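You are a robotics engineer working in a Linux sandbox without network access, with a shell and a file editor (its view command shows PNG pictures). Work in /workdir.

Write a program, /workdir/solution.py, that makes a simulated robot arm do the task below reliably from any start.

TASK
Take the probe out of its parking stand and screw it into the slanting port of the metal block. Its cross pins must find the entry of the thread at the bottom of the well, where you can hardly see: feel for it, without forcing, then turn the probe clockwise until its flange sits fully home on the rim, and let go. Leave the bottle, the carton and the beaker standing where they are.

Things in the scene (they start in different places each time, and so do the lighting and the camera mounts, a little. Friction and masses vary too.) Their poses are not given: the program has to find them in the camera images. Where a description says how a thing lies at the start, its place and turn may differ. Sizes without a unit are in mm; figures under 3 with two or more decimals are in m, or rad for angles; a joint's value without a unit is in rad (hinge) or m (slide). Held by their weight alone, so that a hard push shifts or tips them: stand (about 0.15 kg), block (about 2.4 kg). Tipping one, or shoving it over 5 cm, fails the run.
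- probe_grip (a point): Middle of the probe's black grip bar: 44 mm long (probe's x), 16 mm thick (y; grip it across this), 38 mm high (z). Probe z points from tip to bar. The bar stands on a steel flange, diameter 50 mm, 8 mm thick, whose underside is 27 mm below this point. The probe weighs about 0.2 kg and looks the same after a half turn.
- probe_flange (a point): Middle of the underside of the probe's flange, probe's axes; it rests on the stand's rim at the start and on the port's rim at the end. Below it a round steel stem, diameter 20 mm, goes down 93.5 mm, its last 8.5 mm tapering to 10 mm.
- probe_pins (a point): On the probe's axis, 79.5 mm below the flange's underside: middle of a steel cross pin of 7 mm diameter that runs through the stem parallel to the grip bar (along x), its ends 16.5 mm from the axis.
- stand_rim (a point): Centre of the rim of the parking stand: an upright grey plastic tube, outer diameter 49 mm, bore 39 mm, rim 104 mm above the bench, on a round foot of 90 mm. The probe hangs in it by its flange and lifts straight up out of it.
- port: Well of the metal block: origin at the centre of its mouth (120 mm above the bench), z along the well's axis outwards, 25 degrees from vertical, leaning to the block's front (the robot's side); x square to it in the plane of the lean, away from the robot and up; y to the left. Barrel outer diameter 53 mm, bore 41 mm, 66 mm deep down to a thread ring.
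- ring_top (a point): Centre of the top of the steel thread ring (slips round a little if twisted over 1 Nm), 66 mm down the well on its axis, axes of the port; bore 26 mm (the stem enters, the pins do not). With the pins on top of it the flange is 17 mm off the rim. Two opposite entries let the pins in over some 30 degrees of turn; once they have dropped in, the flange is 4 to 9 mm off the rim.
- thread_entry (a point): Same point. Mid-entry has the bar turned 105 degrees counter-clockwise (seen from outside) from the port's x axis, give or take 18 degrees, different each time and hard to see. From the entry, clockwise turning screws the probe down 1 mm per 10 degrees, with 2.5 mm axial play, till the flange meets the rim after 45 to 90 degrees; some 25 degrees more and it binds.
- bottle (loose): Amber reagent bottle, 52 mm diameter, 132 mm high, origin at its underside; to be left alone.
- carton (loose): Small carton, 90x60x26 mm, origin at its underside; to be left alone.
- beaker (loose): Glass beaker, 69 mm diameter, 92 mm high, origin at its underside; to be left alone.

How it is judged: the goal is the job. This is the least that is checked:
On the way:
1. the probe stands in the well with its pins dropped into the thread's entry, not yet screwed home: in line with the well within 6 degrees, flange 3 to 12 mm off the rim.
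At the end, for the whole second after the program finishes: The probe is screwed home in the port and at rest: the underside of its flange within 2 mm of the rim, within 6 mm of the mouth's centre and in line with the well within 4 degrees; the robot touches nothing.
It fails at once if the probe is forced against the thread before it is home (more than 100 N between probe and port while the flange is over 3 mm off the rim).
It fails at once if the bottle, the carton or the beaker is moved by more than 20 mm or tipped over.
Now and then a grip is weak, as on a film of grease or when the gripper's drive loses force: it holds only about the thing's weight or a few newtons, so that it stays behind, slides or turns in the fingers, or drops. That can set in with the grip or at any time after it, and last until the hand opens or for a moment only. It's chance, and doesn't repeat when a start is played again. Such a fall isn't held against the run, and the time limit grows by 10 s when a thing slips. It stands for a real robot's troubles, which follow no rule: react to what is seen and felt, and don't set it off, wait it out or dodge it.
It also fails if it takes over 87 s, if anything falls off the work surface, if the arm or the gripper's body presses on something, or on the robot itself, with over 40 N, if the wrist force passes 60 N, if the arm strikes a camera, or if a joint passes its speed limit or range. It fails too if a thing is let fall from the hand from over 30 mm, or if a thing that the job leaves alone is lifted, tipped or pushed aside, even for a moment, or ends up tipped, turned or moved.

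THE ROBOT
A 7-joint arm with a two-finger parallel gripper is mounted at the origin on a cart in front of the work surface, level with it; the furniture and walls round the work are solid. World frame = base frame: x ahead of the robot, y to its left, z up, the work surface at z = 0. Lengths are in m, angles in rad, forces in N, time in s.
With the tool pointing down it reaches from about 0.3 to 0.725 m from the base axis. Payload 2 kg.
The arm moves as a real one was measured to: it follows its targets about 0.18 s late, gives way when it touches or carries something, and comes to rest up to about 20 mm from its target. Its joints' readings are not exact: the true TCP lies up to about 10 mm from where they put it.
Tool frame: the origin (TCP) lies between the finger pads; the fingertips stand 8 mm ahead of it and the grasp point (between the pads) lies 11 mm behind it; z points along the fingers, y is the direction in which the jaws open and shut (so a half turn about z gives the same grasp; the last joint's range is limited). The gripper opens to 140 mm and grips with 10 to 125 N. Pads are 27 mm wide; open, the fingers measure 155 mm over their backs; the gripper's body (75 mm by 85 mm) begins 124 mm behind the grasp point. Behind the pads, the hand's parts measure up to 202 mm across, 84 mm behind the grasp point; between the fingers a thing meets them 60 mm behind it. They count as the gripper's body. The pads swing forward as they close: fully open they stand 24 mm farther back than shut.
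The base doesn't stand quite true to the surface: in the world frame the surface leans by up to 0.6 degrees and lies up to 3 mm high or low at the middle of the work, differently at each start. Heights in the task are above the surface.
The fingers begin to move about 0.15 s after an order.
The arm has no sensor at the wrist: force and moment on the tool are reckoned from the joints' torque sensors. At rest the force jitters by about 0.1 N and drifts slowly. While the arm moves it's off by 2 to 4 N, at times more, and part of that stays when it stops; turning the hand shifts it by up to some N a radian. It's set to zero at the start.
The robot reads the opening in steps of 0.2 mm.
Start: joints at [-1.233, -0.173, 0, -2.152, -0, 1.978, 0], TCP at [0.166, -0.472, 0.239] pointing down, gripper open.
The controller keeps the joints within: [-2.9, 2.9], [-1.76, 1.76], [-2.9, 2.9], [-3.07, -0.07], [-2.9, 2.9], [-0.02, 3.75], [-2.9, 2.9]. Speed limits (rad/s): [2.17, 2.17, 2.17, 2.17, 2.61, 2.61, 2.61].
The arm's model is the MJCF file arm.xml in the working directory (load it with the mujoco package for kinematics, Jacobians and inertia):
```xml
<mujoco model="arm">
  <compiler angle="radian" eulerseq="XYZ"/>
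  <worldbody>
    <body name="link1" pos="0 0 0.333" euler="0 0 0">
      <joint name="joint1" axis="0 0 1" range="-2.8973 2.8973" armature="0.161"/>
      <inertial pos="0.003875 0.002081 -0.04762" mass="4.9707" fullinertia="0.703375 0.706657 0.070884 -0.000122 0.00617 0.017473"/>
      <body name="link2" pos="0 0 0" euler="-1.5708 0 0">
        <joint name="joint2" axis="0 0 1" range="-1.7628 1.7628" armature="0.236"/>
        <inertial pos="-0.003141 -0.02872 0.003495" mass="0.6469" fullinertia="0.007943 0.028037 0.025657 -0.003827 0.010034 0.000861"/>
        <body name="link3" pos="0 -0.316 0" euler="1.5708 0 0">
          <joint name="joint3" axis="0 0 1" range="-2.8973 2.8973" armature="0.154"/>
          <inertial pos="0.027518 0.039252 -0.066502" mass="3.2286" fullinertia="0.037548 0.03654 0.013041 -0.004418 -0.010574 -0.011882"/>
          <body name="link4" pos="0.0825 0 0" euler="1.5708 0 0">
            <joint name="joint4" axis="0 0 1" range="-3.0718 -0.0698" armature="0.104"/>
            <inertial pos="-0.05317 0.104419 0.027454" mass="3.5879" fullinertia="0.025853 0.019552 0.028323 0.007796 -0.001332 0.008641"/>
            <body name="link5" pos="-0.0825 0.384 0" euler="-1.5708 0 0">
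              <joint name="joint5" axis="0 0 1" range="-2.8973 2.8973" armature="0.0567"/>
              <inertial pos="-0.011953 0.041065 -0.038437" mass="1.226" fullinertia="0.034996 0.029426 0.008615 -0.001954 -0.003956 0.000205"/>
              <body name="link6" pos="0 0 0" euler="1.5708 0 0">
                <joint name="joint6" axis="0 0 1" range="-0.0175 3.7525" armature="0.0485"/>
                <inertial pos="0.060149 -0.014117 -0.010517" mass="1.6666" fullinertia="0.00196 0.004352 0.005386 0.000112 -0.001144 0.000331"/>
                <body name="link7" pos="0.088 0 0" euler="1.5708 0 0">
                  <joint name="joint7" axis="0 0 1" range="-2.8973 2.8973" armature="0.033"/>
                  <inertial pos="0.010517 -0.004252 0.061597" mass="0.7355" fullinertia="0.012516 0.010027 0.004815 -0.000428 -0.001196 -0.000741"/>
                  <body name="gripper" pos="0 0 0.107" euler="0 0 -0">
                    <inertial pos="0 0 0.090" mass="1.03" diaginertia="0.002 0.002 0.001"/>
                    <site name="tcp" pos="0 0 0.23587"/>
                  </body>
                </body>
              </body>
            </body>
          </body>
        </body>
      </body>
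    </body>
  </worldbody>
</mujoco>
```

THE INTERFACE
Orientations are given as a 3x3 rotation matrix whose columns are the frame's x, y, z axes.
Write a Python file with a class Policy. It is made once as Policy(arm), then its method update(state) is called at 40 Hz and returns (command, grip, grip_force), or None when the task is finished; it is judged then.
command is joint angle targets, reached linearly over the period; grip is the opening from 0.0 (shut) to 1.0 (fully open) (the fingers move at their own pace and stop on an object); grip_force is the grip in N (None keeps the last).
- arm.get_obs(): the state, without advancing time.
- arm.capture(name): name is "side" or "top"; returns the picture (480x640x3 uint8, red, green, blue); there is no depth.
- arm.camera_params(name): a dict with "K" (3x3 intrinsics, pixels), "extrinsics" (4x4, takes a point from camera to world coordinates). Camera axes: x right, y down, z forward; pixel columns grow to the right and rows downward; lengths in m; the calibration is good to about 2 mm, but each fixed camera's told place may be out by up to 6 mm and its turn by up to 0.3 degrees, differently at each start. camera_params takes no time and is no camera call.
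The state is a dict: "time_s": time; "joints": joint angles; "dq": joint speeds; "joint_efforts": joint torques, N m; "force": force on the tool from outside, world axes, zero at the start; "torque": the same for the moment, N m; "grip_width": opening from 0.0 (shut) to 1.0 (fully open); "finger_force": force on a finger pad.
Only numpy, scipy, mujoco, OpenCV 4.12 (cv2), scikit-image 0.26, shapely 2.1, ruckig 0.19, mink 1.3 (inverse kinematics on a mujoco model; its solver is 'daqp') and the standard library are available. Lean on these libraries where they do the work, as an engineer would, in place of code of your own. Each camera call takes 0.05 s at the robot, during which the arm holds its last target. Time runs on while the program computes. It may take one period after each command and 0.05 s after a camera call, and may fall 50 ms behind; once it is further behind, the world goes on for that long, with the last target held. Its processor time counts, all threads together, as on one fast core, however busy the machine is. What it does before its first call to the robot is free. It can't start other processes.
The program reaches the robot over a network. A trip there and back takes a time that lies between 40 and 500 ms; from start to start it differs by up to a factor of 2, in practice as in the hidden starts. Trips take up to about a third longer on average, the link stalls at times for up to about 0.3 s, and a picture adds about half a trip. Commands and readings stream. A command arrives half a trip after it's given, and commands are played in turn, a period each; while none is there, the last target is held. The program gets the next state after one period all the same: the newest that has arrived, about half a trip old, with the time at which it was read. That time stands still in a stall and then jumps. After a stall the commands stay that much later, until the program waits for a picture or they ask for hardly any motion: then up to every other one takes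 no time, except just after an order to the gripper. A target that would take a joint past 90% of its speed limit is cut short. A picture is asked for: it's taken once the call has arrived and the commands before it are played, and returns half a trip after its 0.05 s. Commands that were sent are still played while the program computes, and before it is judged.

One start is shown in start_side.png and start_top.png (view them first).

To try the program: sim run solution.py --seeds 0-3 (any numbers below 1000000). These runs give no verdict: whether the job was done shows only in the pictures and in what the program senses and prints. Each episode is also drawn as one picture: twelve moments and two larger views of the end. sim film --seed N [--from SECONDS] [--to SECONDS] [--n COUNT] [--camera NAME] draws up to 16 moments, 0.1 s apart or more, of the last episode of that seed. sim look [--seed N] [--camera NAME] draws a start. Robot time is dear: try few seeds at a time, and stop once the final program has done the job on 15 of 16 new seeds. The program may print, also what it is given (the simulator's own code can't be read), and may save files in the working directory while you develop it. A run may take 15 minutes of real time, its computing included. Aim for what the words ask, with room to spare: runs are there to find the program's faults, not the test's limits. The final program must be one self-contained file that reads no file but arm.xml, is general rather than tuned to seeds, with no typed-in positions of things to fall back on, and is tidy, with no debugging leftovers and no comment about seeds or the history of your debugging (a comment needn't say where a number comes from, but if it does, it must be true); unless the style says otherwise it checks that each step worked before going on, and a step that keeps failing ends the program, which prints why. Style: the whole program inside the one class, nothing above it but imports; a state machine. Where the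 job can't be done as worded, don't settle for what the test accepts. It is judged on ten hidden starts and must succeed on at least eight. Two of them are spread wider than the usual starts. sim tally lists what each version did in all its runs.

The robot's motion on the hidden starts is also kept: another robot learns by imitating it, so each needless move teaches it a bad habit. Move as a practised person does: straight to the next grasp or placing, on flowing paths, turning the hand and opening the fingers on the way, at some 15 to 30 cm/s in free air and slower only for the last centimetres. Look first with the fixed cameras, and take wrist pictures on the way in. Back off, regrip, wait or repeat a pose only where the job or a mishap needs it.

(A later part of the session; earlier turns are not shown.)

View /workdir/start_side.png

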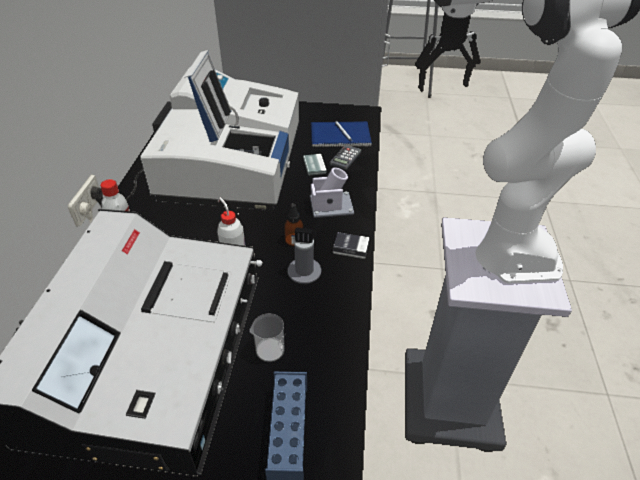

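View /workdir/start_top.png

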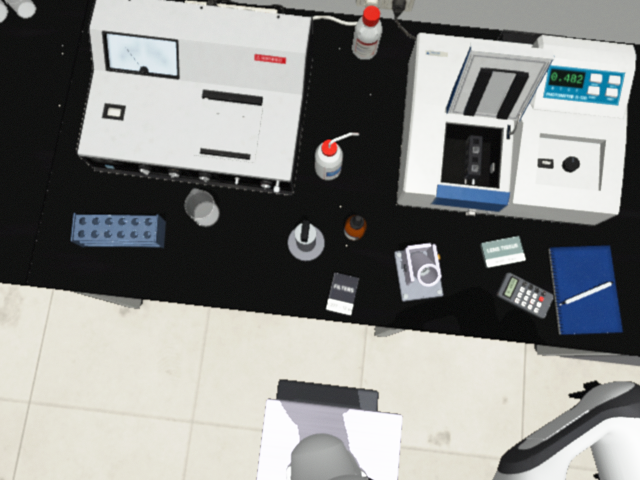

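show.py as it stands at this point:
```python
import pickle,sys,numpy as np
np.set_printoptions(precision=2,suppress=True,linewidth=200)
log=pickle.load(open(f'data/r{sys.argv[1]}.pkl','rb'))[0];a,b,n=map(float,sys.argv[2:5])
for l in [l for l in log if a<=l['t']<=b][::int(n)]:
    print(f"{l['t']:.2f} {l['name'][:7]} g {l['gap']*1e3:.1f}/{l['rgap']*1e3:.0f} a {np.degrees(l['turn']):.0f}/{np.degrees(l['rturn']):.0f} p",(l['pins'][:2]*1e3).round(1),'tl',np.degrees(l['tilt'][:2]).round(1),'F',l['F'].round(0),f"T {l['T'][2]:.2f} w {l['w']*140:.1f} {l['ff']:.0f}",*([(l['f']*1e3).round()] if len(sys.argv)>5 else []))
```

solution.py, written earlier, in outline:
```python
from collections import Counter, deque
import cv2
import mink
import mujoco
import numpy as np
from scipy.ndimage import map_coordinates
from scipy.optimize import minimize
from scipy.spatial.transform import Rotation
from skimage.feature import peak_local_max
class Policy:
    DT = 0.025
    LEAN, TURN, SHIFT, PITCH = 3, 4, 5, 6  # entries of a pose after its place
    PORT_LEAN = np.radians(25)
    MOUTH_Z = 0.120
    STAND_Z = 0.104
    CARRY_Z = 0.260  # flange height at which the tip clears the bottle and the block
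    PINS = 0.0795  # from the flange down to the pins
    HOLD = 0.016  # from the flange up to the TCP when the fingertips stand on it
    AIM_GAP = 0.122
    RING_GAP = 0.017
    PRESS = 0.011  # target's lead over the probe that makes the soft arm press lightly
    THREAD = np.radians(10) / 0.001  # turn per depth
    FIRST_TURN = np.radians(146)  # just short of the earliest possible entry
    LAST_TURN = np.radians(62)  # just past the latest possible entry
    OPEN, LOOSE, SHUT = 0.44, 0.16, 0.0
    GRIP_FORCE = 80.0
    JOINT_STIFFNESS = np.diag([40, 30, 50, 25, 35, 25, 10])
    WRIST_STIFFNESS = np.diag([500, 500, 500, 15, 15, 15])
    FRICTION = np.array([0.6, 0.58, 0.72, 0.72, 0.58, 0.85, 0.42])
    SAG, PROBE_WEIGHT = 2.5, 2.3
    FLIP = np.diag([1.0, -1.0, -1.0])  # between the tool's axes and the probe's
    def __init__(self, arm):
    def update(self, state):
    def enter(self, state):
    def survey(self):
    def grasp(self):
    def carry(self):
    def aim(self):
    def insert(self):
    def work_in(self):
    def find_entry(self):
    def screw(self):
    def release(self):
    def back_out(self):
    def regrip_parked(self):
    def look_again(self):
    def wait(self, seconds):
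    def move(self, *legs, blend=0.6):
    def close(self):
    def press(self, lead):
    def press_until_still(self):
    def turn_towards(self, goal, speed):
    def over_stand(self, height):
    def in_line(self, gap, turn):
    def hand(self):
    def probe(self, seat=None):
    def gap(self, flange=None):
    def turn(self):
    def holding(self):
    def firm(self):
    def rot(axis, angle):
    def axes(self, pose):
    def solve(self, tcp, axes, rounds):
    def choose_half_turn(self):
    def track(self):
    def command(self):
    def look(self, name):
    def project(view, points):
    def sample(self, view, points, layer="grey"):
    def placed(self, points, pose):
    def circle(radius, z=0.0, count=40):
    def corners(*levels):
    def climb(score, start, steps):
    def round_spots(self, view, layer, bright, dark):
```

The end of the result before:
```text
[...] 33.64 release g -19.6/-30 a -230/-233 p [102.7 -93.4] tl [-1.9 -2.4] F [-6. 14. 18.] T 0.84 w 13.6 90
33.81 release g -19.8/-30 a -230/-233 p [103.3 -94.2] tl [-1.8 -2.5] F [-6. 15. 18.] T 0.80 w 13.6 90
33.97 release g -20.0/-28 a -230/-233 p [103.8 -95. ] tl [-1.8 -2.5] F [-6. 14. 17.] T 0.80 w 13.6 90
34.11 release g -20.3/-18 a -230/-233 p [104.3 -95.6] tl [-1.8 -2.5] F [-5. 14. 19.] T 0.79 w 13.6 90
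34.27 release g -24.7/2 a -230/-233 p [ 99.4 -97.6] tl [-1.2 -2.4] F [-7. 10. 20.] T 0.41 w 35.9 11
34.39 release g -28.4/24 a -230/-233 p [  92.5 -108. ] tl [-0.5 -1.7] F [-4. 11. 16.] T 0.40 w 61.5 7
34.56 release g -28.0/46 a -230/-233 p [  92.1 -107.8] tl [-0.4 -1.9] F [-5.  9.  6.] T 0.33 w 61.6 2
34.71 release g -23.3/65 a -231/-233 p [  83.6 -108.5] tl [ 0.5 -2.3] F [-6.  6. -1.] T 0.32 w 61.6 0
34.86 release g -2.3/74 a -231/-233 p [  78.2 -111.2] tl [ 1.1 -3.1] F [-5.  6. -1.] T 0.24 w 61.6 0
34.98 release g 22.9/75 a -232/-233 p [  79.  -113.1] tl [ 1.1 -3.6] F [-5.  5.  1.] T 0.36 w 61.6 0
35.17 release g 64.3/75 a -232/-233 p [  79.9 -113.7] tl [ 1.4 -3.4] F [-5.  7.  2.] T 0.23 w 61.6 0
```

```bash
cd /workdir; python show.py 0 11.5 27 6; sim film --seed 1 --from 14.5 --to 24 --n 12
```

View /workdir/pics/film_25_0.png

View /workdir/pics/film_25_1.png

View /workdir/pics/film_25_2.png

```text
11.51 insert g 110.4/107 a 146/146 p [-2.5 -8.6] tl [0.3 0.1] F [  2. -11.  -2.] T 0.52 w 13.7 78
11.68 insert g 110.5/103 a 146/146 p [-2.  -8.3] tl [0.3 0. ] F [  2. -11.  -2.] T 0.52 w 13.7 78
11.81 insert g 110.7/98 a 146/146 p [-1.  -7.4] tl [0.2 0. ] F [  2. -11.  -2.] T 0.53 w 13.7 78
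11.97 insert g 109.0/92 a 146/146 p [-0.1 -4.5] tl [0.1 0. ] F [  2. -11.  -2.] T 0.54 w 13.7 78
12.09 insert g 106.0/87 a 146/146 p [-0.3 -2.3] tl [-0.   0.1] F [  2. -11.  -2.] T 0.54 w 13.7 78
12.27 insert g 100.2/82 a 146/146 p [-0.7 -0.7] tl [-0.  0.] F [  1. -11.  -2.] T 0.48 w 13.7 78
12.43 insert g 94.7/77 a 146/146 p [-0.8  0.2] tl [-0.1 -0. ] F [  1. -10.  -2.] T 0.49 w 13.7 78
12.57 insert g 89.4/71 a 146/146 p [-0.7  1. ] tl [-0.1 -0. ] F [  2. -10.  -2.] T 0.48 w 13.7 78
12.71 insert g 84.8/66 a 146/146 p [-0.6  1.7] tl [-0.1 -0.1] F [  2. -10.  -2.] T 0.47 w 13.7 78
12.88 insert g 80.0/61 a 146/146 p [ 0.3 -0.3] tl [-0.1  0. ] F [  2. -11.  -1.] T 0.47 w 13.7 78
13.03 insert g 76.4/57 a 146/146 p [ 1.1 -1.3] tl [-0.2  0.1] F [ -1. -11.  11.] T 0.54 w 13.7 79
13.16 insert g 76.4/61 a 146/146 p [ 1.1 -1.2] tl [-0.2  0.1] F [ -1. -11.  11.] T 0.51 w 13.7 79
13.32 insert g 76.2/64 a 146/146 p [ 1.4 -1.4] tl [-0.2  0.1] F [ -3. -12.  15.] T 0.54 w 13.7 80
13.47 insert g 76.1/64 a 146/146 p [ 1.5 -1.4] tl [-0.2  0.1] F [ -3. -11.  16.] T 0.53 w 13.7 80
13.61 insert g 76.2/65 a 146/146 p [ 1.2 -1.3] tl [-0.2  0.1] F [ -2. -11.  14.] T 0.53 w 13.7 80
13.78 insert g 76.3/65 a 146/146 p [ 1.1 -1.3] tl [-0.2  0.1] F [ -1. -12.  12.] T 0.54 w 13.7 80
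13.93 insert g 76.3/65 a 146/146 p [ 1.  -1.3] tl [-0.2  0.1] F [ -1. -12.  12.] T 0.52 w 13.7 80
14.07 work_in g 76.3/66 a 146/146 p [ 1.  -1.3] tl [-0.2  0.1] F [ -1. -11.  11.] T 0.54 w 13.7 79
14.19 work_in g 76.3/67 a 146/146 p [ 1.  -1.3] tl [-0.2  0.1] F [ -1. -12.  11.] T 0.52 w 13.7 79
14.38 work_in g 76.3/68 a 146/146 p [ 1.  -1.3] tl [-0.2  0.1] F [ -1. -11.  11.] T 0.52 w 13.7 79
14.52 work_in g 76.4/68 a 146/146 p [ 0.9 -1.3] tl [-0.2  0.1] F [ -1. -12.  10.] T 0.54 w 13.7 79
14.67 work_in g 76.5/68 a 146/146 p [ 0.8 -1.2] tl [-0.2  0.1] F [ -0. -12.   8.] T 0.52 w 13.7 79
14.82 work_in g 76.5/68 a 146/146 p [ 0.7 -1. ] tl [-0.1  0.2] F [ -0. -13.   8.] T 0.54 w 13.7 79
14.97 work_in g 76.5/68 a 146/146 p [ 0.6 -0.8] tl [-0.1  0.2] F [ -0. -13.   7.] T 0.53 w 13.7 79
15.12 work_in g 76.5/69 a 146/146 p [ 0.6 -1.1] tl [-0.1  0.2] F [  0. -12.   7.] T 0.53 w 13.7 79
15.28 work_in g 76.6/69 a 146/146 p [ 0.  -1.2] tl [-0.1  0.2] F [  2. -12.   5.] T 0.53 w 13.7 79
15.43 work_in g 76.7/69 a 146/146 p [-0.7 -1.8] tl [-0.1  0.2] F [  3. -10.   3.] T 0.52 w 13.7 79
15.57 work_in g 76.5/69 a 146/146 p [-1.  -3.4] tl [-0.1  0.2] F [  2. -10.   3.] T 0.52 w 13.7 79
15.72 work_in g 76.4/68 a 146/146 p [-1.2 -4.4] tl [-0.1 -0.1] F [ 3. -9.  2.] T 0.49 w 13.7 79
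15.88 work_in g 76.3/68 a 146/146 p [-0.6 -5.6] tl [-0.  -0.3] F [ 1. -9.  1.] T 0.47 w 13.7 78
16.02 work_in g 73.5/67 a 146/146 p [-1.  -8.6] tl [ 0.4 -0.1] F [  1. -10.  -2.] T 0.46 w 13.7 78
16.18 work_in g 70.4/66 a 146/146 p [ 1.4 -7.4] tl [0.8 0. ] F [  0. -11.  -3.] T 0.49 w 13.7 78
16.32 work_in g 69.1/65 a 146/146 p [ 4.9 -3.6] tl [0.9 0.2] F [ -0. -15.  -0.] T 0.54 w 13.7 78
16.40 work_in g 68.5/62 a 146/146 p [ 4.8 -3.3] tl [1.  0.4] F [  0. -15.  -1.] T 0.55 w 13.7 78
16.62 work_in g 67.3/59 a 146/146 p [ 5.3 -3.1] tl [0.6 0.9] F [ -0. -15.  -0.] T 0.52 w 13.7 78
16.77 work_in g 66.4/57 a 146/146 p [ 5.3 -3.1] tl [0.4 0.9] F [ -0. -14.  -1.] T 0.48 w 13.7 78
16.89 work_in g 65.4/56 a 146/146 p [ 5.  -3.4] tl [0.3 0.8] F [  1. -13.  -1.] T 0.51 w 13.7 78
17.07 work_in g 63.1/54 a 146/146 p [ 4.5 -3.7] tl [0.  0.6] F [  2. -12.  -1.] T 0.49 w 13.7 78
17.23 work_in g 60.2/52 a 146/146 p [ 3.8 -4.1] tl [-0.2  0.5] F [  2. -12.  -1.] T 0.49 w 13.7 78
17.36 work_in g 58.1/49 a 146/146 p [ 2.5 -4.3] tl [-0.2  0.4] F [  2. -13.  -2.] T 0.51 w 13.7 78
17.52 work_in g 56.9/47 a 146/146 p [ 2.4 -4.3] tl [-0.2  0.4] F [  2. -13.  -2.] T 0.52 w 13.7 78
17.66 work_in g 55.4/46 a 146/146 p [ 2.4 -4.2] tl [-0.2  0.4] F [  1. -14.  -2.] T 0.52 w 13.7 78
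17.80 work_in g 53.1/44 a 146/146 p [ 2.4 -4.2] tl [-0.2  0.4] F [  0. -13.  -2.] T 0.46 w 13.7 78
17.98 work_in g 50.2/42 a 146/146 p [ 2.2 -4.1] tl [-0.2  0.3] F [  1. -13.  -2.] T 0.49 w 13.7 78
18.12 work_in g 48.3/39 a 146/146 p [ 2.  -4.1] tl [-0.2  0.3] F [  2. -12.  -2.] T 0.49 w 13.7 78
18.27 work_in g 46.7/37 a 146/146 p [ 2.1 -4.1] tl [-0.2  0.3] F [  1. -12.  -2.] T 0.49 w 13.7 78
18.40 work_in g 45.1/36 a 146/146 p [ 2.1 -4. ] tl [-0.2  0.3] F [  2. -13.  -2.] T 0.52 w 13.7 78
18.57 work_in g 42.5/34 a 146/146 p [ 2.2 -4. ] tl [-0.2  0.3] F [  2. -13.  -1.] T 0.54 w 13.7 78
18.73 work_in g 40.2/32 a 146/146 p [ 2.1 -3.9] tl [-0.2  0.2] F [  1. -13.  -2.] T 0.51 w 13.7 78
18.86 work_in g 38.4/29 a 146/146 p [ 2.  -3.9] tl [-0.2  0.2] F [  1. -13.  -2.] T 0.52 w 13.7 78
19.02 work_in g 36.5/27 a 146/146 p [ 1.9 -3.9] tl [-0.2  0.2] F [  2. -13.  -2.] T 0.55 w 13.7 78
19.18 work_in g 34.4/25 a 146/146 p [ 1.9 -3.8] tl [-0.2  0.2] F [  2. -12.  -2.] T 0.52 w 13.7 78
19.32 work_in g 32.3/23 a 146/146 p [ 1.9 -3.7] tl [-0.2  0.2] F [  2. -12.  -2.] T 0.51 w 13.7 78
19.48 work_in g 30.2/21 a 146/146 p [ 1.8 -3.7] tl [-0.2  0.3] F [  2. -12.  -2.] T 0.51 w 13.7 78
19.61 work_in g 28.3/19 a 146/146 p [ 1.7 -3.7] tl [-0.2  0.3] F [  2. -11.  -2.] T 0.49 w 13.7 78
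19.76 work_in g 26.4/17 a 146/146 p [ 1.5 -3.7] tl [-0.2  0.3] F [  2. -12.  -1.] T 0.50 w 13.7 78
19.93 work_in g 24.1/15 a 146/146 p [ 1.4 -3.7] tl [-0.2  0.2] F [  2. -12.  -1.] T 0.51 w 13.7 78
20.07 work_in g 22.1/13 a 146/146 p [ 1.2 -3.7] tl [-0.2  0.2] F [  2. -11.  -1.] T 0.47 w 13.7 78
20.23 work_in g 19.8/11 a 146/146 p [ 0.9 -3.7] tl [-0.1  0.2] F [  2. -11.  -1.] T 0.47 w 13.7 78
20.37 work_in g 17.9/9 a 146/146 p [ 0.5 -3.8] tl [-0.1  0.1] F [  2. -12.  -1.] T 0.49 w 13.7 78
20.52 work_in g 15.7/7 a 146/146 p [ 0.1 -4. ] tl [-0.1  0.1] F [  3. -11.  -2.] T 0.50 w 13.7 78
20.67 work_in g 13.6/5 a 146/146 p [-0.3 -4.2] tl [-0.  0.] F [  3. -11.  -2.] T 0.49 w 13.7 78
20.80 work_in g 11.9/3 a 146/146 p [-0.4 -4.7] tl [ 0. -0.] F [  3. -11.  -2.] T 0.49 w 13.7 78
20.98 work_in g 10.9/1 a 146/146 p [ 0.2 -5. ] tl [-0.  -0.1] F [ -0. -11.   3.] T 0.48 w 13.7 79
21.09 find_en g 17.0/6 a 146/146 p [ 0.2 -5. ] tl [-0.  -0.1] F [  0. -11.   4.] T 0.48 w 13.7 79
21.27 find_en g 16.9/5 a 146/143 p [ 0.2 -5.1] tl [-0.  -0.1] F [ -0. -11.   6.] T 0.48 w 13.7 79
21.43 find_en g 16.9/4 a 146/138 p [ 0.4 -5.1] tl [-0.  -0.1] F [ -1. -10.   8.] T 0.46 w 13.7 79
21.56 find_en g 16.8/4 a 146/133 p [ 0.4 -5.2] tl [-0.  -0.1] F [ -1. -10.   9.] T 0.47 w 13.7 79
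21.71 find_en g 16.7/4 a 145/129 p [ 0.7 -5.2] tl [-0.1 -0.2] F [ -2. -10.   9.] T 0.49 w 13.7 79
21.88 find_en g 16.6/4 a 140/124 p [ 1.2 -5.1] tl [-0.1 -0.1] F [ -2. -10.  10.] T 0.50 w 13.7 79
22.02 find_en g 16.3/4 a 136/119 p [ 1.5 -4.8] tl [-0.2 -0.1] F [ -3. -10.  10.] T 0.50 w 13.7 79
22.18 find_en g 15.9/3 a 131/114 p [ 1.9 -4.7] tl [-0.3 -0.1] F [ -3. -11.  10.] T 0.55 w 13.7 79
22.32 find_en g 16.0/3 a 127/110 p [ 2.5 -4.7] tl [-0.3 -0.1] F [ -4. -10.   9.] T 0.54 w 13.7 79
22.44 find_en g 16.0/3 a 123/105 p [ 3.  -4.8] tl [-0.4 -0.1] F [ -4. -10.   9.] T 0.53 w 13.7 79
22.62 find_en g 15.7/3 a 117/100 p [ 3.7 -5. ] tl [-0.5 -0. ] F [ -4. -11.   7.] T 0.51 w 13.7 79
22.77 find_en g 12.6/2 a 112/96 p [ 1.  -5.8] tl [-0.2 -0. ] F [ -1. -10.  -2.] T 0.53 w 13.7 78
22.92 screw g 8.6/-0 a 108/90 p [ 1.7 -4.8] tl [-0.1 -0. ] F [ -3. -10.   4.] T 0.53 w 13.7 79
23.07 screw g 8.1/-2 a 103/84 p [ 3.  -4.3] tl [-0.1 -0.1] F [ -3. -12.   2.] T 0.63 w 13.7 79
23.23 screw g 7.7/-3 a 98/78 p [ 3.3 -4.4] tl [-0.1 -0. ] F [ -5. -11.   2.] T 0.59 w 13.7 79
23.36 screw g 7.1/-3 a 93/72 p [ 4.4 -4.3] tl [-0.2 -0.1] F [ -5. -11.   3.] T 0.58 w 13.7 79
23.52 screw g 6.3/-4 a 87/66 p [ 5.5 -4.2] tl [-0.4 -0.1] F [ -6. -10.   4.] T 0.57 w 13.7 79
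23.67 screw g 5.7/-5 a 81/60 p [ 6.2 -4.3] tl [-0.4 -0. ] F [ -6. -11.   4.] T 0.65 w 13.7 79
23.81 screw g 5.3/-5 a 75/54 p [ 7.  -4.6] tl [-0.5 -0. ] F [ -6. -10.   3.] T 0.58 w 13.7 79
23.98 screw g 4.5/-6 a 69/48 p [ 7.7 -4.8] tl [-0.5  0. ] F [-8. -9.  2.] T 0.60 w 13.7 79
24.06 screw g 4.3/-6 a 65/42 p [ 8.1 -5. ] tl [-0.5  0. ] F [-7. -9.  1.] T 0.57 w 13.7 79
24.06 screw g 4.3/-7 a 65/36 p [ 8.1 -5. ] tl [-0.5  0. ] F [-7. -9.  1.] T 0.57 w 13.7 79
24.42 screw g 3.0/-7 a 52/29 p [ 9.6 -6. ] tl [-0.5  0.1] F [-6. -9.  4.] T 0.44 w 13.7 79
24.56 screw g 2.8/-8 a 50/23 p [ 9.7 -6.2] tl [-0.5  0.1] F [-8. -8.  4.] T 0.49 w 13.7 79
24.73 screw g 2.5/-8 a 45/18 p [ 9.9 -6.4] tl [-0.5  0.1] F [-9. -7.  5.] T 0.52 w 13.7 79
24.88 screw g 2.0/-9 a 39/13 p [10.4 -6.8] tl [-0.5  0.1] F [-9. -7.  3.] T 0.50 w 13.7 79
25.02 screw g 1.4/-9 a 33/10 p [10.8 -7.3] tl [-0.4  0.2] F [-8. -7.  3.] T 0.43 w 13.7 79
25.18 screw g 1.1/-10 a 27/7 p [11.  -7.7] tl [-0.4  0.2] F [-9. -6.  3.] T 0.42 w 13.7 79
25.32 screw g 0.6/-10 a 21/7 p [11.2 -8.2] tl [-0.4  0.2] F [-9. -5.  3.] T 0.41 w 13.7 79
25.46 screw g 0.4/-10 a 17/7 p [11.6 -8.4] tl [-0.4  0.2] F [-9. -4.  6.] T 0.36 w 13.7 79
25.62 screw g 0.4/-10 a 12/7 p [11.5 -8.4] tl [-0.4  0.2] F [-10.  -5.  10.] T 0.35 w 13.7 80
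25.77 screw g 0.4/-11 a 9/7 p [11.5 -8.8] tl [-0.4  0.2] F [-9. -4.  9.] T 0.33 w 13.7 79
25.93 release g 0.4/-11 a 8/7 p [11.5 -8.9] tl [-0.4  0.1] F [-9. -4.  9.] T 0.36 w 13.7 79
26.04 release g 0.4/-10 a 7/7 p [11.5 -8.9] tl [-0.4  0.1] F [-9. -3. 10.] T 0.33 w 13.7 79
26.23 release g 0.4/-6 a 7/7 p [11.3 -9. ] tl [-0.3  0. ] F [-9. -3.  9.] T 0.34 w 13.7 79
26.38 release g 0.4/8 a 7/7 p [11.  -9.2] tl [0. 0.] F [-9. -3.  8.] T 0.32 w 13.7 79
26.52 release g -0.0/29 a 7/7 p [10.4 -9.3] tl [0.3 0. ] F [-6. -3.  2.] T 0.28 w 19.7 0
26.68 release g -2.6/51 a 7/7 p [10.2 -7.2] tl [ 0.6 -0.1] F [-6. -4.  1.] T 0.32 w 59.0 0
26.82 release g -4.1/67 a 7/7 p [ 9.8 -7.2] tl [ 0.7 -0.1] F [-5. -5.  1.] T 0.29 w 61.6 0
26.92 release g -4.0/74 a 7/7 p [ 9.4 -7.2] tl [ 0.8 -0.1] F [-6. -5.  0.] T 0.29 w 61.6 0
26.92 release g -4.0/75 a 7/7 p [ 9.4 -7.2] tl [ 0.8 -0.1] F [-6. -5.  0.] T 0.29 w 61.6 0
picture: /workdir/pics/part_0_1.png
```

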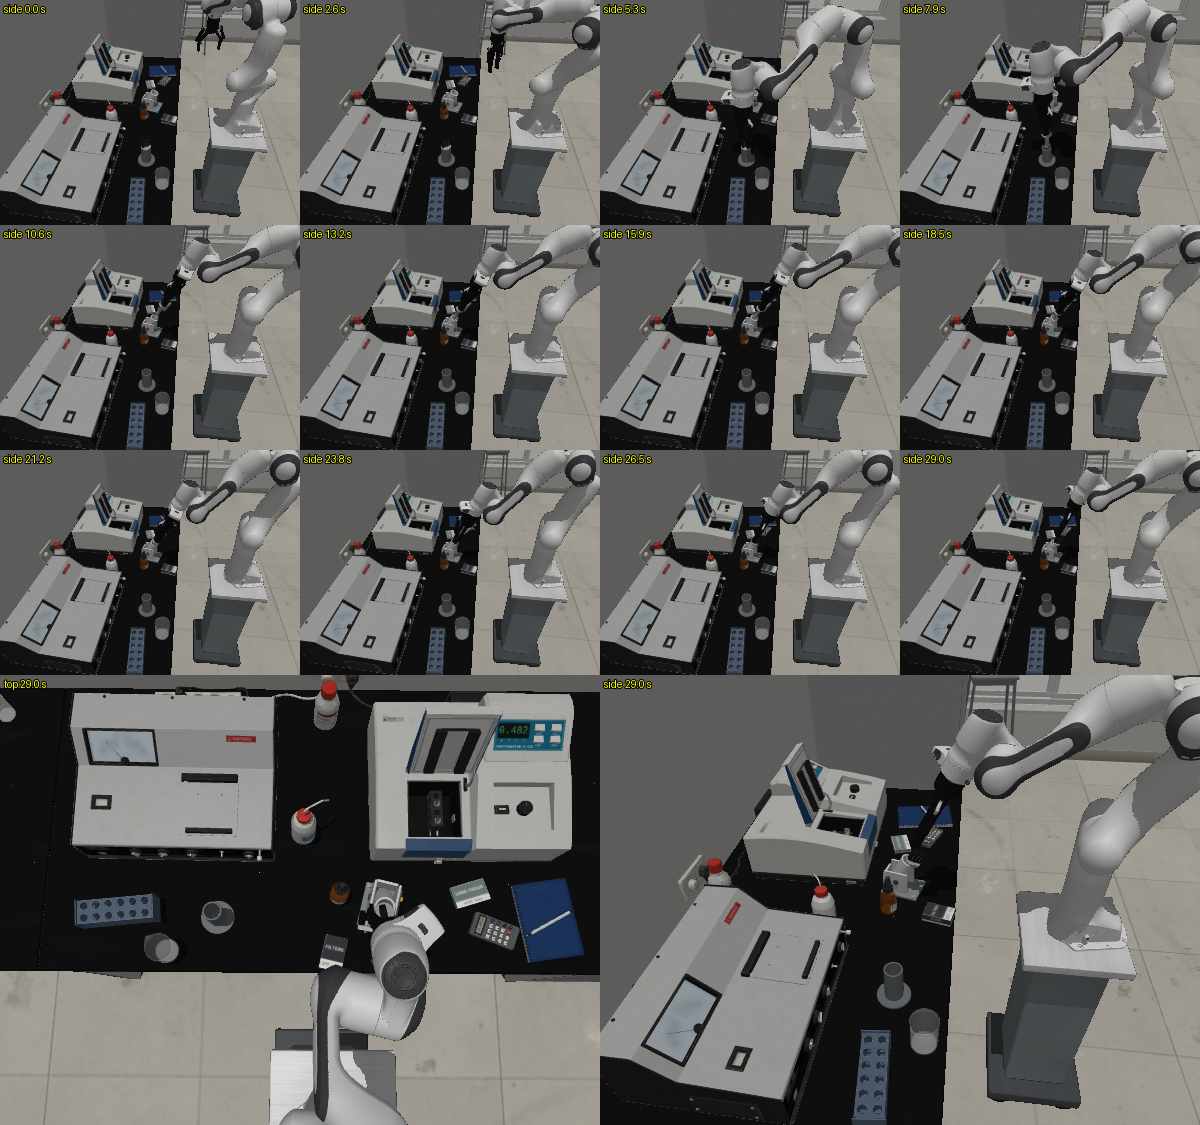

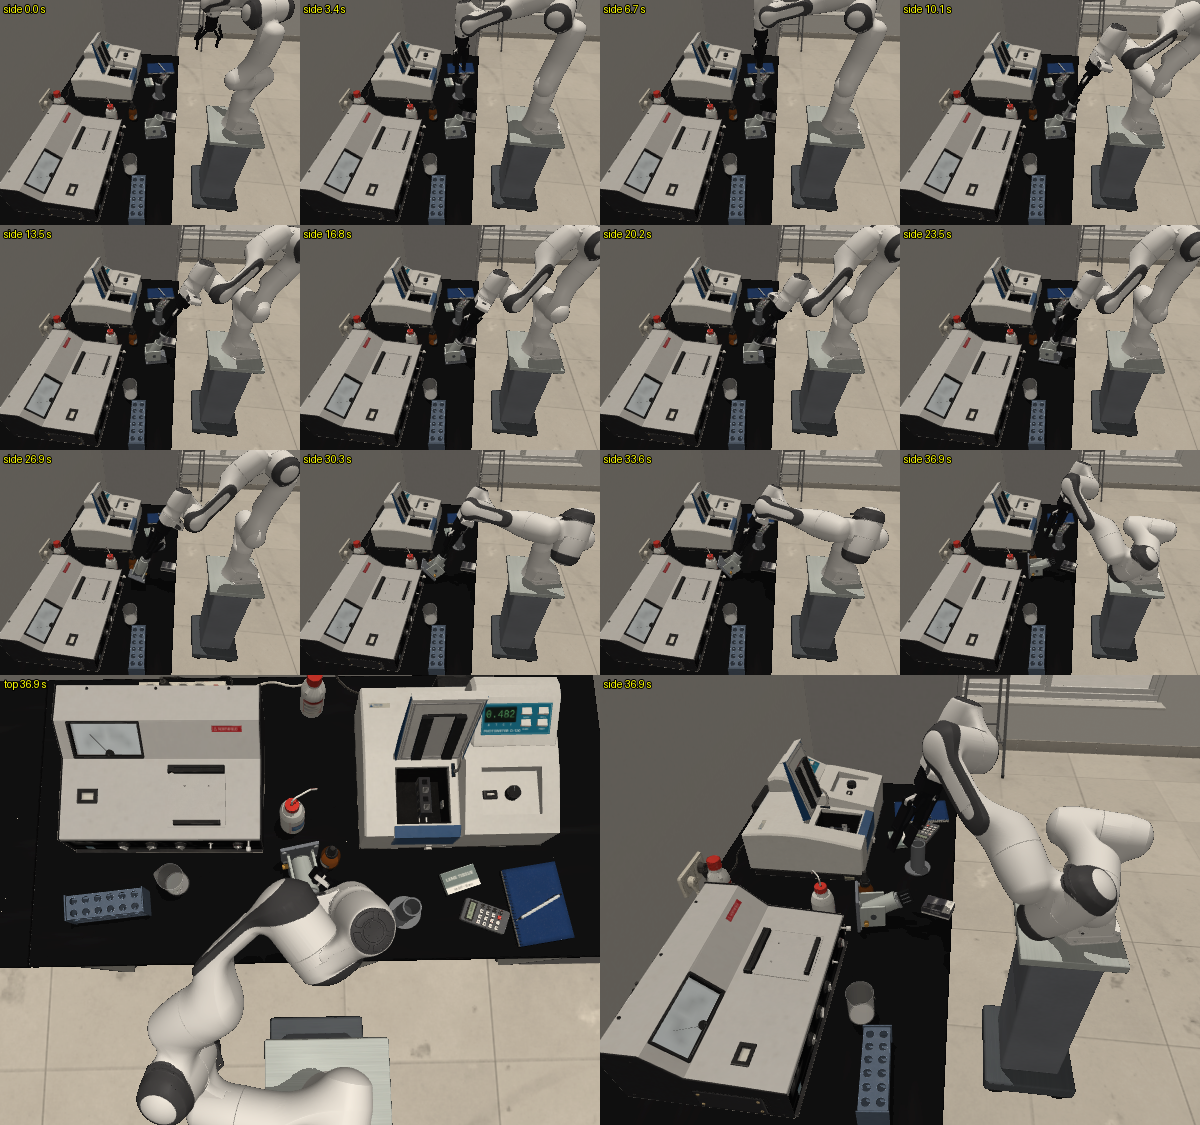

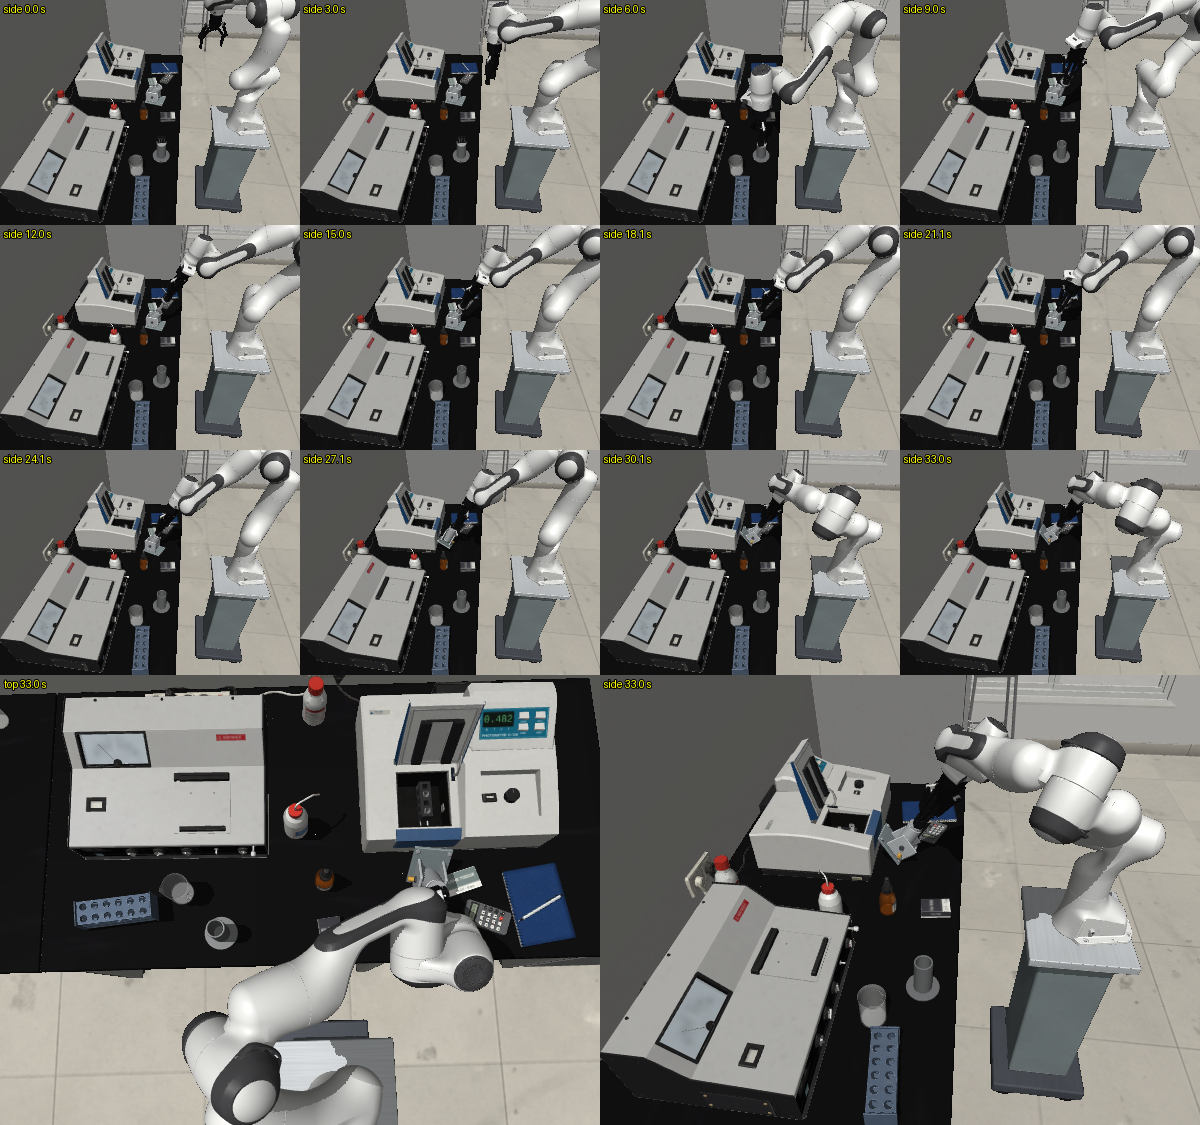

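```bash
cd /workdir; cat > ov.py <<'E'
from solution import *
import pickle,sys
p=Policy(None);o=[]
for s in sys.argv[1:]:
    log,pics,fits=pickle.load(open(f'data/r{s}.pkl','rb'))
    V=[dict(colour=x[2].astype(np.float32),eye=x[3],to_pixels=x[4]) for x in pics];p.background=V[:2]
    for n,a,f in fits:
        g=p.find_held_probe((V[n-1],V[n-2]),*a);print(s,None if f is None else (f*1e3).round(1),None if g is None else (g*1e3).round(1),[round(d[3]) for d in p.drawn])
        for v,c,l,_ in p.drawn:
            im=cv2.resize(cv2.getRectSubPix(v['colour'],(121,121),tuple(c+60.5)),None,fx=6,fy=6);im=(255*(im/255)**.7).astype(np.uint8)
            for j,col in((1,(255,0,0)),(2,(0,255,0))):cv2.drawContours(im,cv2.findContours(cv2.resize(np.uint8(l==j),None,fx=2,fy=2),1,1)[0],-1,col)
            o.append(im[150:-150,150:-150])
while len(o)%4:o.append(o[0]*0)
cv2.imwrite('pics/fit.png',np.vstack([np.hstack(o[i:i+4]) for i in range(0,len(o),4)])[...,::-1])
E
python ov.py 0 1; python show.py 1 4 11 5 1; sim film --seed 2 --from 14 --to 22 --n 6 --camera top
```

View /workdir/pics/fit.png

View /workdir/pics/part_0_1.png

```text
0 [  3.1 -10.3  -0.8   1.2   3. ] [  3.1 -10.3  -0.8   1.2   3. ] [115, 98]
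1 [-11.6  11.   -0.1  -4.8  -7.8] [-11.6  11.   -0.1  -4.8  -7.8] [181, 225]
4.02 grasp g 32.7/7 a -47/-47 p [ -64.2 -336.4] tl [24.   0.3] F [ 2.  4. -0.] T 0.26 w 61.6 0 [ 474. -214.  137.]
4.14 grasp g 27.5/1 a -47/-47 p [ -66.5 -336.1] tl [23.9  0.3] F [ 2.  4. -1.] T 0.25 w 61.6 0 [ 474. -214.  131.]
4.27 grasp g 21.9/-4 a -47/-47 p [ -69.2 -336. ] tl [23.9  0.3] F [ 2.  3. -1.] T 0.24 w 43.4 0 [ 474. -214.  125.]
4.38 grasp g 17.0/-7 a -47/-47 p [ -72.1 -336.6] tl [23.9  0.4] F [ 1.  4. -1.] T 0.17 w 22.6 0 [ 474. -214.  119.]
4.52 grasp g 9.8/-7 a -47/-47 p [ -75.5 -336.5] tl [23.9  0.4] F [ 1.  2. -1.] T 0.15 w 22.5 0 [ 473. -214.  111.]
4.64 grasp g 5.8/-7 a -47/-47 p [ -76.9 -337.1] tl [23.9  0.5] F [2. 4. 5.] T -0.08 w 22.5 2 [ 474. -215.  107.]
4.76 grasp g 5.7/-7 a -47/-47 p [ -77.  -337.1] tl [23.9  0.5] F [3. 4. 8.] T -0.08 w 22.5 5 [ 474. -215.  107.]
4.88 grasp g 5.7/-7 a -47/-47 p [ -76.9 -337.1] tl [23.9  0.5] F [ 3.  4. 10.] T -0.09 w 22.5 5 [ 474. -215.  107.]
5.02 grasp g 5.7/-7 a -47/-47 p [ -76.9 -337.1] tl [23.9  0.5] F [ 3.  4. 10.] T -0.11 w 22.5 5 [ 474. -215.  107.]
5.13 grasp g 5.8/-7 a -47/-47 p [ -77.2 -337.7] tl [23.9  0.5] F [ 3.  2. 11.] T 0.25 w 18.4 5 [ 474. -215.  107.]
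5.26 carry g 6.0/-7 a -47/-47 p [ -76.7 -338.7] tl [23.8  0.6] F [ 4.  5. 11.] T 0.02 w 13.7 81 [ 474. -216.  107.]
5.39 carry g 6.0/-2 a -47/-47 p [ -76.6 -338.7] tl [23.8  0.6] F [ 4.  5. 11.] T -0.01 w 13.7 81 [ 474. -216.  107.]
5.51 carry g 6.0/11 a -47/-47 p [ -76.6 -338.7] tl [23.8  0.6] F [ 4.  5. 11.] T -0.01 w 13.7 81 [ 474. -216.  107.]
5.62 carry g 6.0/31 a -47/-47 p [ -76.6 -338.7] tl [23.8  0.6] F [ 4.  5. 11.] T -0.03 w 13.7 81 [ 474. -216.  107.]
5.77 carry g 6.0/54 a -47/-47 p [ -76.5 -338.7] tl [23.8  0.7] F [3. 5. 9.] T -0.01 w 13.7 80 [ 474. -216.  107.]
5.89 carry g 6.2/77 a -47/-47 p [ -76.6 -338.7] tl [23.8  0.6] F [2. 3. 2.] T 0.23 w 13.7 79 [ 474. -216.  107.]
6.01 carry g 7.5/99 a -47/-47 p [ -77.3 -337.7] tl [24.1  0.5] F [-0.  3. -3.] T 0.20 w 13.7 78 [ 473. -215.  108.]
6.13 carry g 15.8/121 a -47/-46 p [ -75.1 -336.3] tl [24.5  0.1] F [-1.  3. -5.] T 0.18 w 13.7 78 [ 472. -215.  117.]
6.27 carry g 36.3/137 a -47/-43 p [ -65.2 -336.5] tl [24.7 -0. ] F [-1.  3. -4.] T 0.12 w 13.7 78 [ 473. -215.  140.]
6.35 carry g 53.0/144 a -47/-37 p [ -57.4 -336.6] tl [24.7 -0. ] F [-1.  3. -4.] T 0.07 w 13.7 78 [ 473. -215.  158.]
6.52 carry g 87.6/146 a -47/-27 p [ -41.5 -336.6] tl [24.5  0.1] F [ 2.  2. -4.] T 0.26 w 13.7 78 [ 472. -215.  196.]
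6.63 carry g 109.9/147 a -47/-17 p [ -31.4 -336. ] tl [24.4  0.3] F [ 3.  2. -4.] T 0.33 w 13.7 78 [ 472. -214.  221.]
6.76 carry g 129.0/147 a -45/-7 p [ -22.  -333.9] tl [24.1  0.4] F [ 2.  1. -2.] T 0.23 w 13.7 79 [ 471. -212.  242.]
6.86 carry g 137.6/148 a -41/3 p [ -14.2 -328.8] tl [23.3  0.5] F [ 3.  2. -4.] T 0.36 w 13.7 79 [ 472. -206.  252.]
6.98 carry g 142.9/148 a -33/13 p [  -7.1 -317.3] tl [22.3  0.4] F [ 4.  2. -2.] T 0.41 w 13.7 79 [ 473. -195.  260.]
7.13 carry g 143.8/149 a -22/23 p [  -4.  -297.1] tl [21.2  0.1] F [ 1.  2. -1.] T 0.28 w 13.7 79 [ 470. -175.  261.]
7.27 carry g 143.5/149 a -11/33 p [  -3.3 -277.6] tl [20.1 -0. ] F [ 1.  3. -2.] T 0.30 w 13.7 79 [ 465. -156.  260.]
7.38 carry g 143.9/150 a -2/43 p [  -3.1 -260.6] tl [19.1 -0.1] F [ 2.  3. -2.] T 0.31 w 13.7 79 [ 460. -140.  260.]
7.51 carry g 144.9/150 a 8/53 p [  -3.  -242.7] tl [17.9 -0.1] F [ 1.  5. -1.] T 0.47 w 13.7 79 [ 454. -123.  261.]
7.63 carry g 145.8/151 a 18/63 p [  -2.9 -224.8] tl [16.7 -0.1] F [ 2.  5. -3.] T 0.40 w 13.7 79 [ 449. -106.  261.]
7.75 carry g 146.6/151 a 27/73 p [  -2.8 -208.3] tl [15.6 -0.1] F [ 2.  5. -1.] T 0.38 w 13.7 79 [444. -90. 261.]
7.89 carry g 147.1/152 a 39/83 p [  -2.2 -187.4] tl [14.1 -0.2] F [ 0.  5. -2.] T 0.42 w 13.7 79 [438. -70. 261.]
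8.01 carry g 147.6/152 a 48/93 p [  -1.9 -170.2] tl [13.  -0.3] F [ 1.  6. -2.] T 0.39 w 13.7 79 [433. -54. 261.]
8.14 carry g 148.2/153 a 59/103 p [  -1.8 -151.3] tl [11.7 -0.2] F [ 0.  8. -1.] T 0.47 w 13.7 79 [427. -36. 260.]
8.25 carry g 148.7/153 a 67/113 p [  -1.7 -136.1] tl [10.7 -0.2] F [-3.  9. -1.] T 0.61 w 13.7 78 [422. -21. 260.]
8.37 carry g 149.2/154 a 76/123 p [  -1.6 -119.7] tl [ 9.5 -0.2] F [-3.  6.  1.] T 0.48 w 13.7 78 [417.  -5. 260.]
8.51 carry g 149.9/154 a 88/133 p [  -1.5 -100. ] tl [ 8.1 -0.1] F [-3.  7. -0.] T 0.44 w 13.7 78 [411.  14. 260.]
8.63 carry g 150.5/152 a 98/141 p [ -1.3 -82.7] tl [ 6.9 -0. ] F [-4.  8.  0.] T 0.42 w 13.7 78 [405.  30. 260.]
8.77 carry g 151.1/144 a 108/145 p [ -1.1 -64.2] tl [5.5 0.1] F [-4.  8. -1.] T 0.29 w 13.7 78 [400.  48. 260.]
8.88 carry g 151.6/134 a 117/146 p [ -0.9 -49.3] tl [4.4 0.2] F [-5.  6.  0.] T 0.33 w 13.7 78 [395.  62. 260.]
9.01 carry g 152.1/126 a 128/146 p [ -0.5 -31. ] tl [3.  0.2] F [-5.  5. -2.] T 0.23 w 13.7 78 [390.  80. 259.]
9.13 carry g 151.5/123 a 136/146 p [ -0.2 -15.1] tl [1.8 0.2] F [-6.  4.  0.] T 0.27 w 13.7 78 [385.  95. 258.]
9.26 carry g 147.5/122 a 142/146 p [ 0.1 -3.3] tl [ 0.7 -0. ] F [-7.  6.  1.] T 0.17 w 13.7 78 [383. 107. 254.]
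9.38 aim g 139.4/122 a 145/146 p [-0.1  2.3] tl [ 0.2 -0.2] F [-7.  6.  0.] T 0.17 w 13.7 78 [385. 112. 246.]
9.51 aim g 130.4/122 a 145/146 p [-1.1  3. ] tl [-0.  -0.2] F [-6.  5. -0.] T 0.12 w 13.7 78 [387. 114. 238.]
10.94 insert g 121.4/123 a 146/146 p [-8.9 13.7] tl [ 0.3 -0.1] F [-6.  6.  1.] T 0.10 w 13.7 78 [390. 114. 228.]
picture: /workdir/pics/part_1_2.png
```

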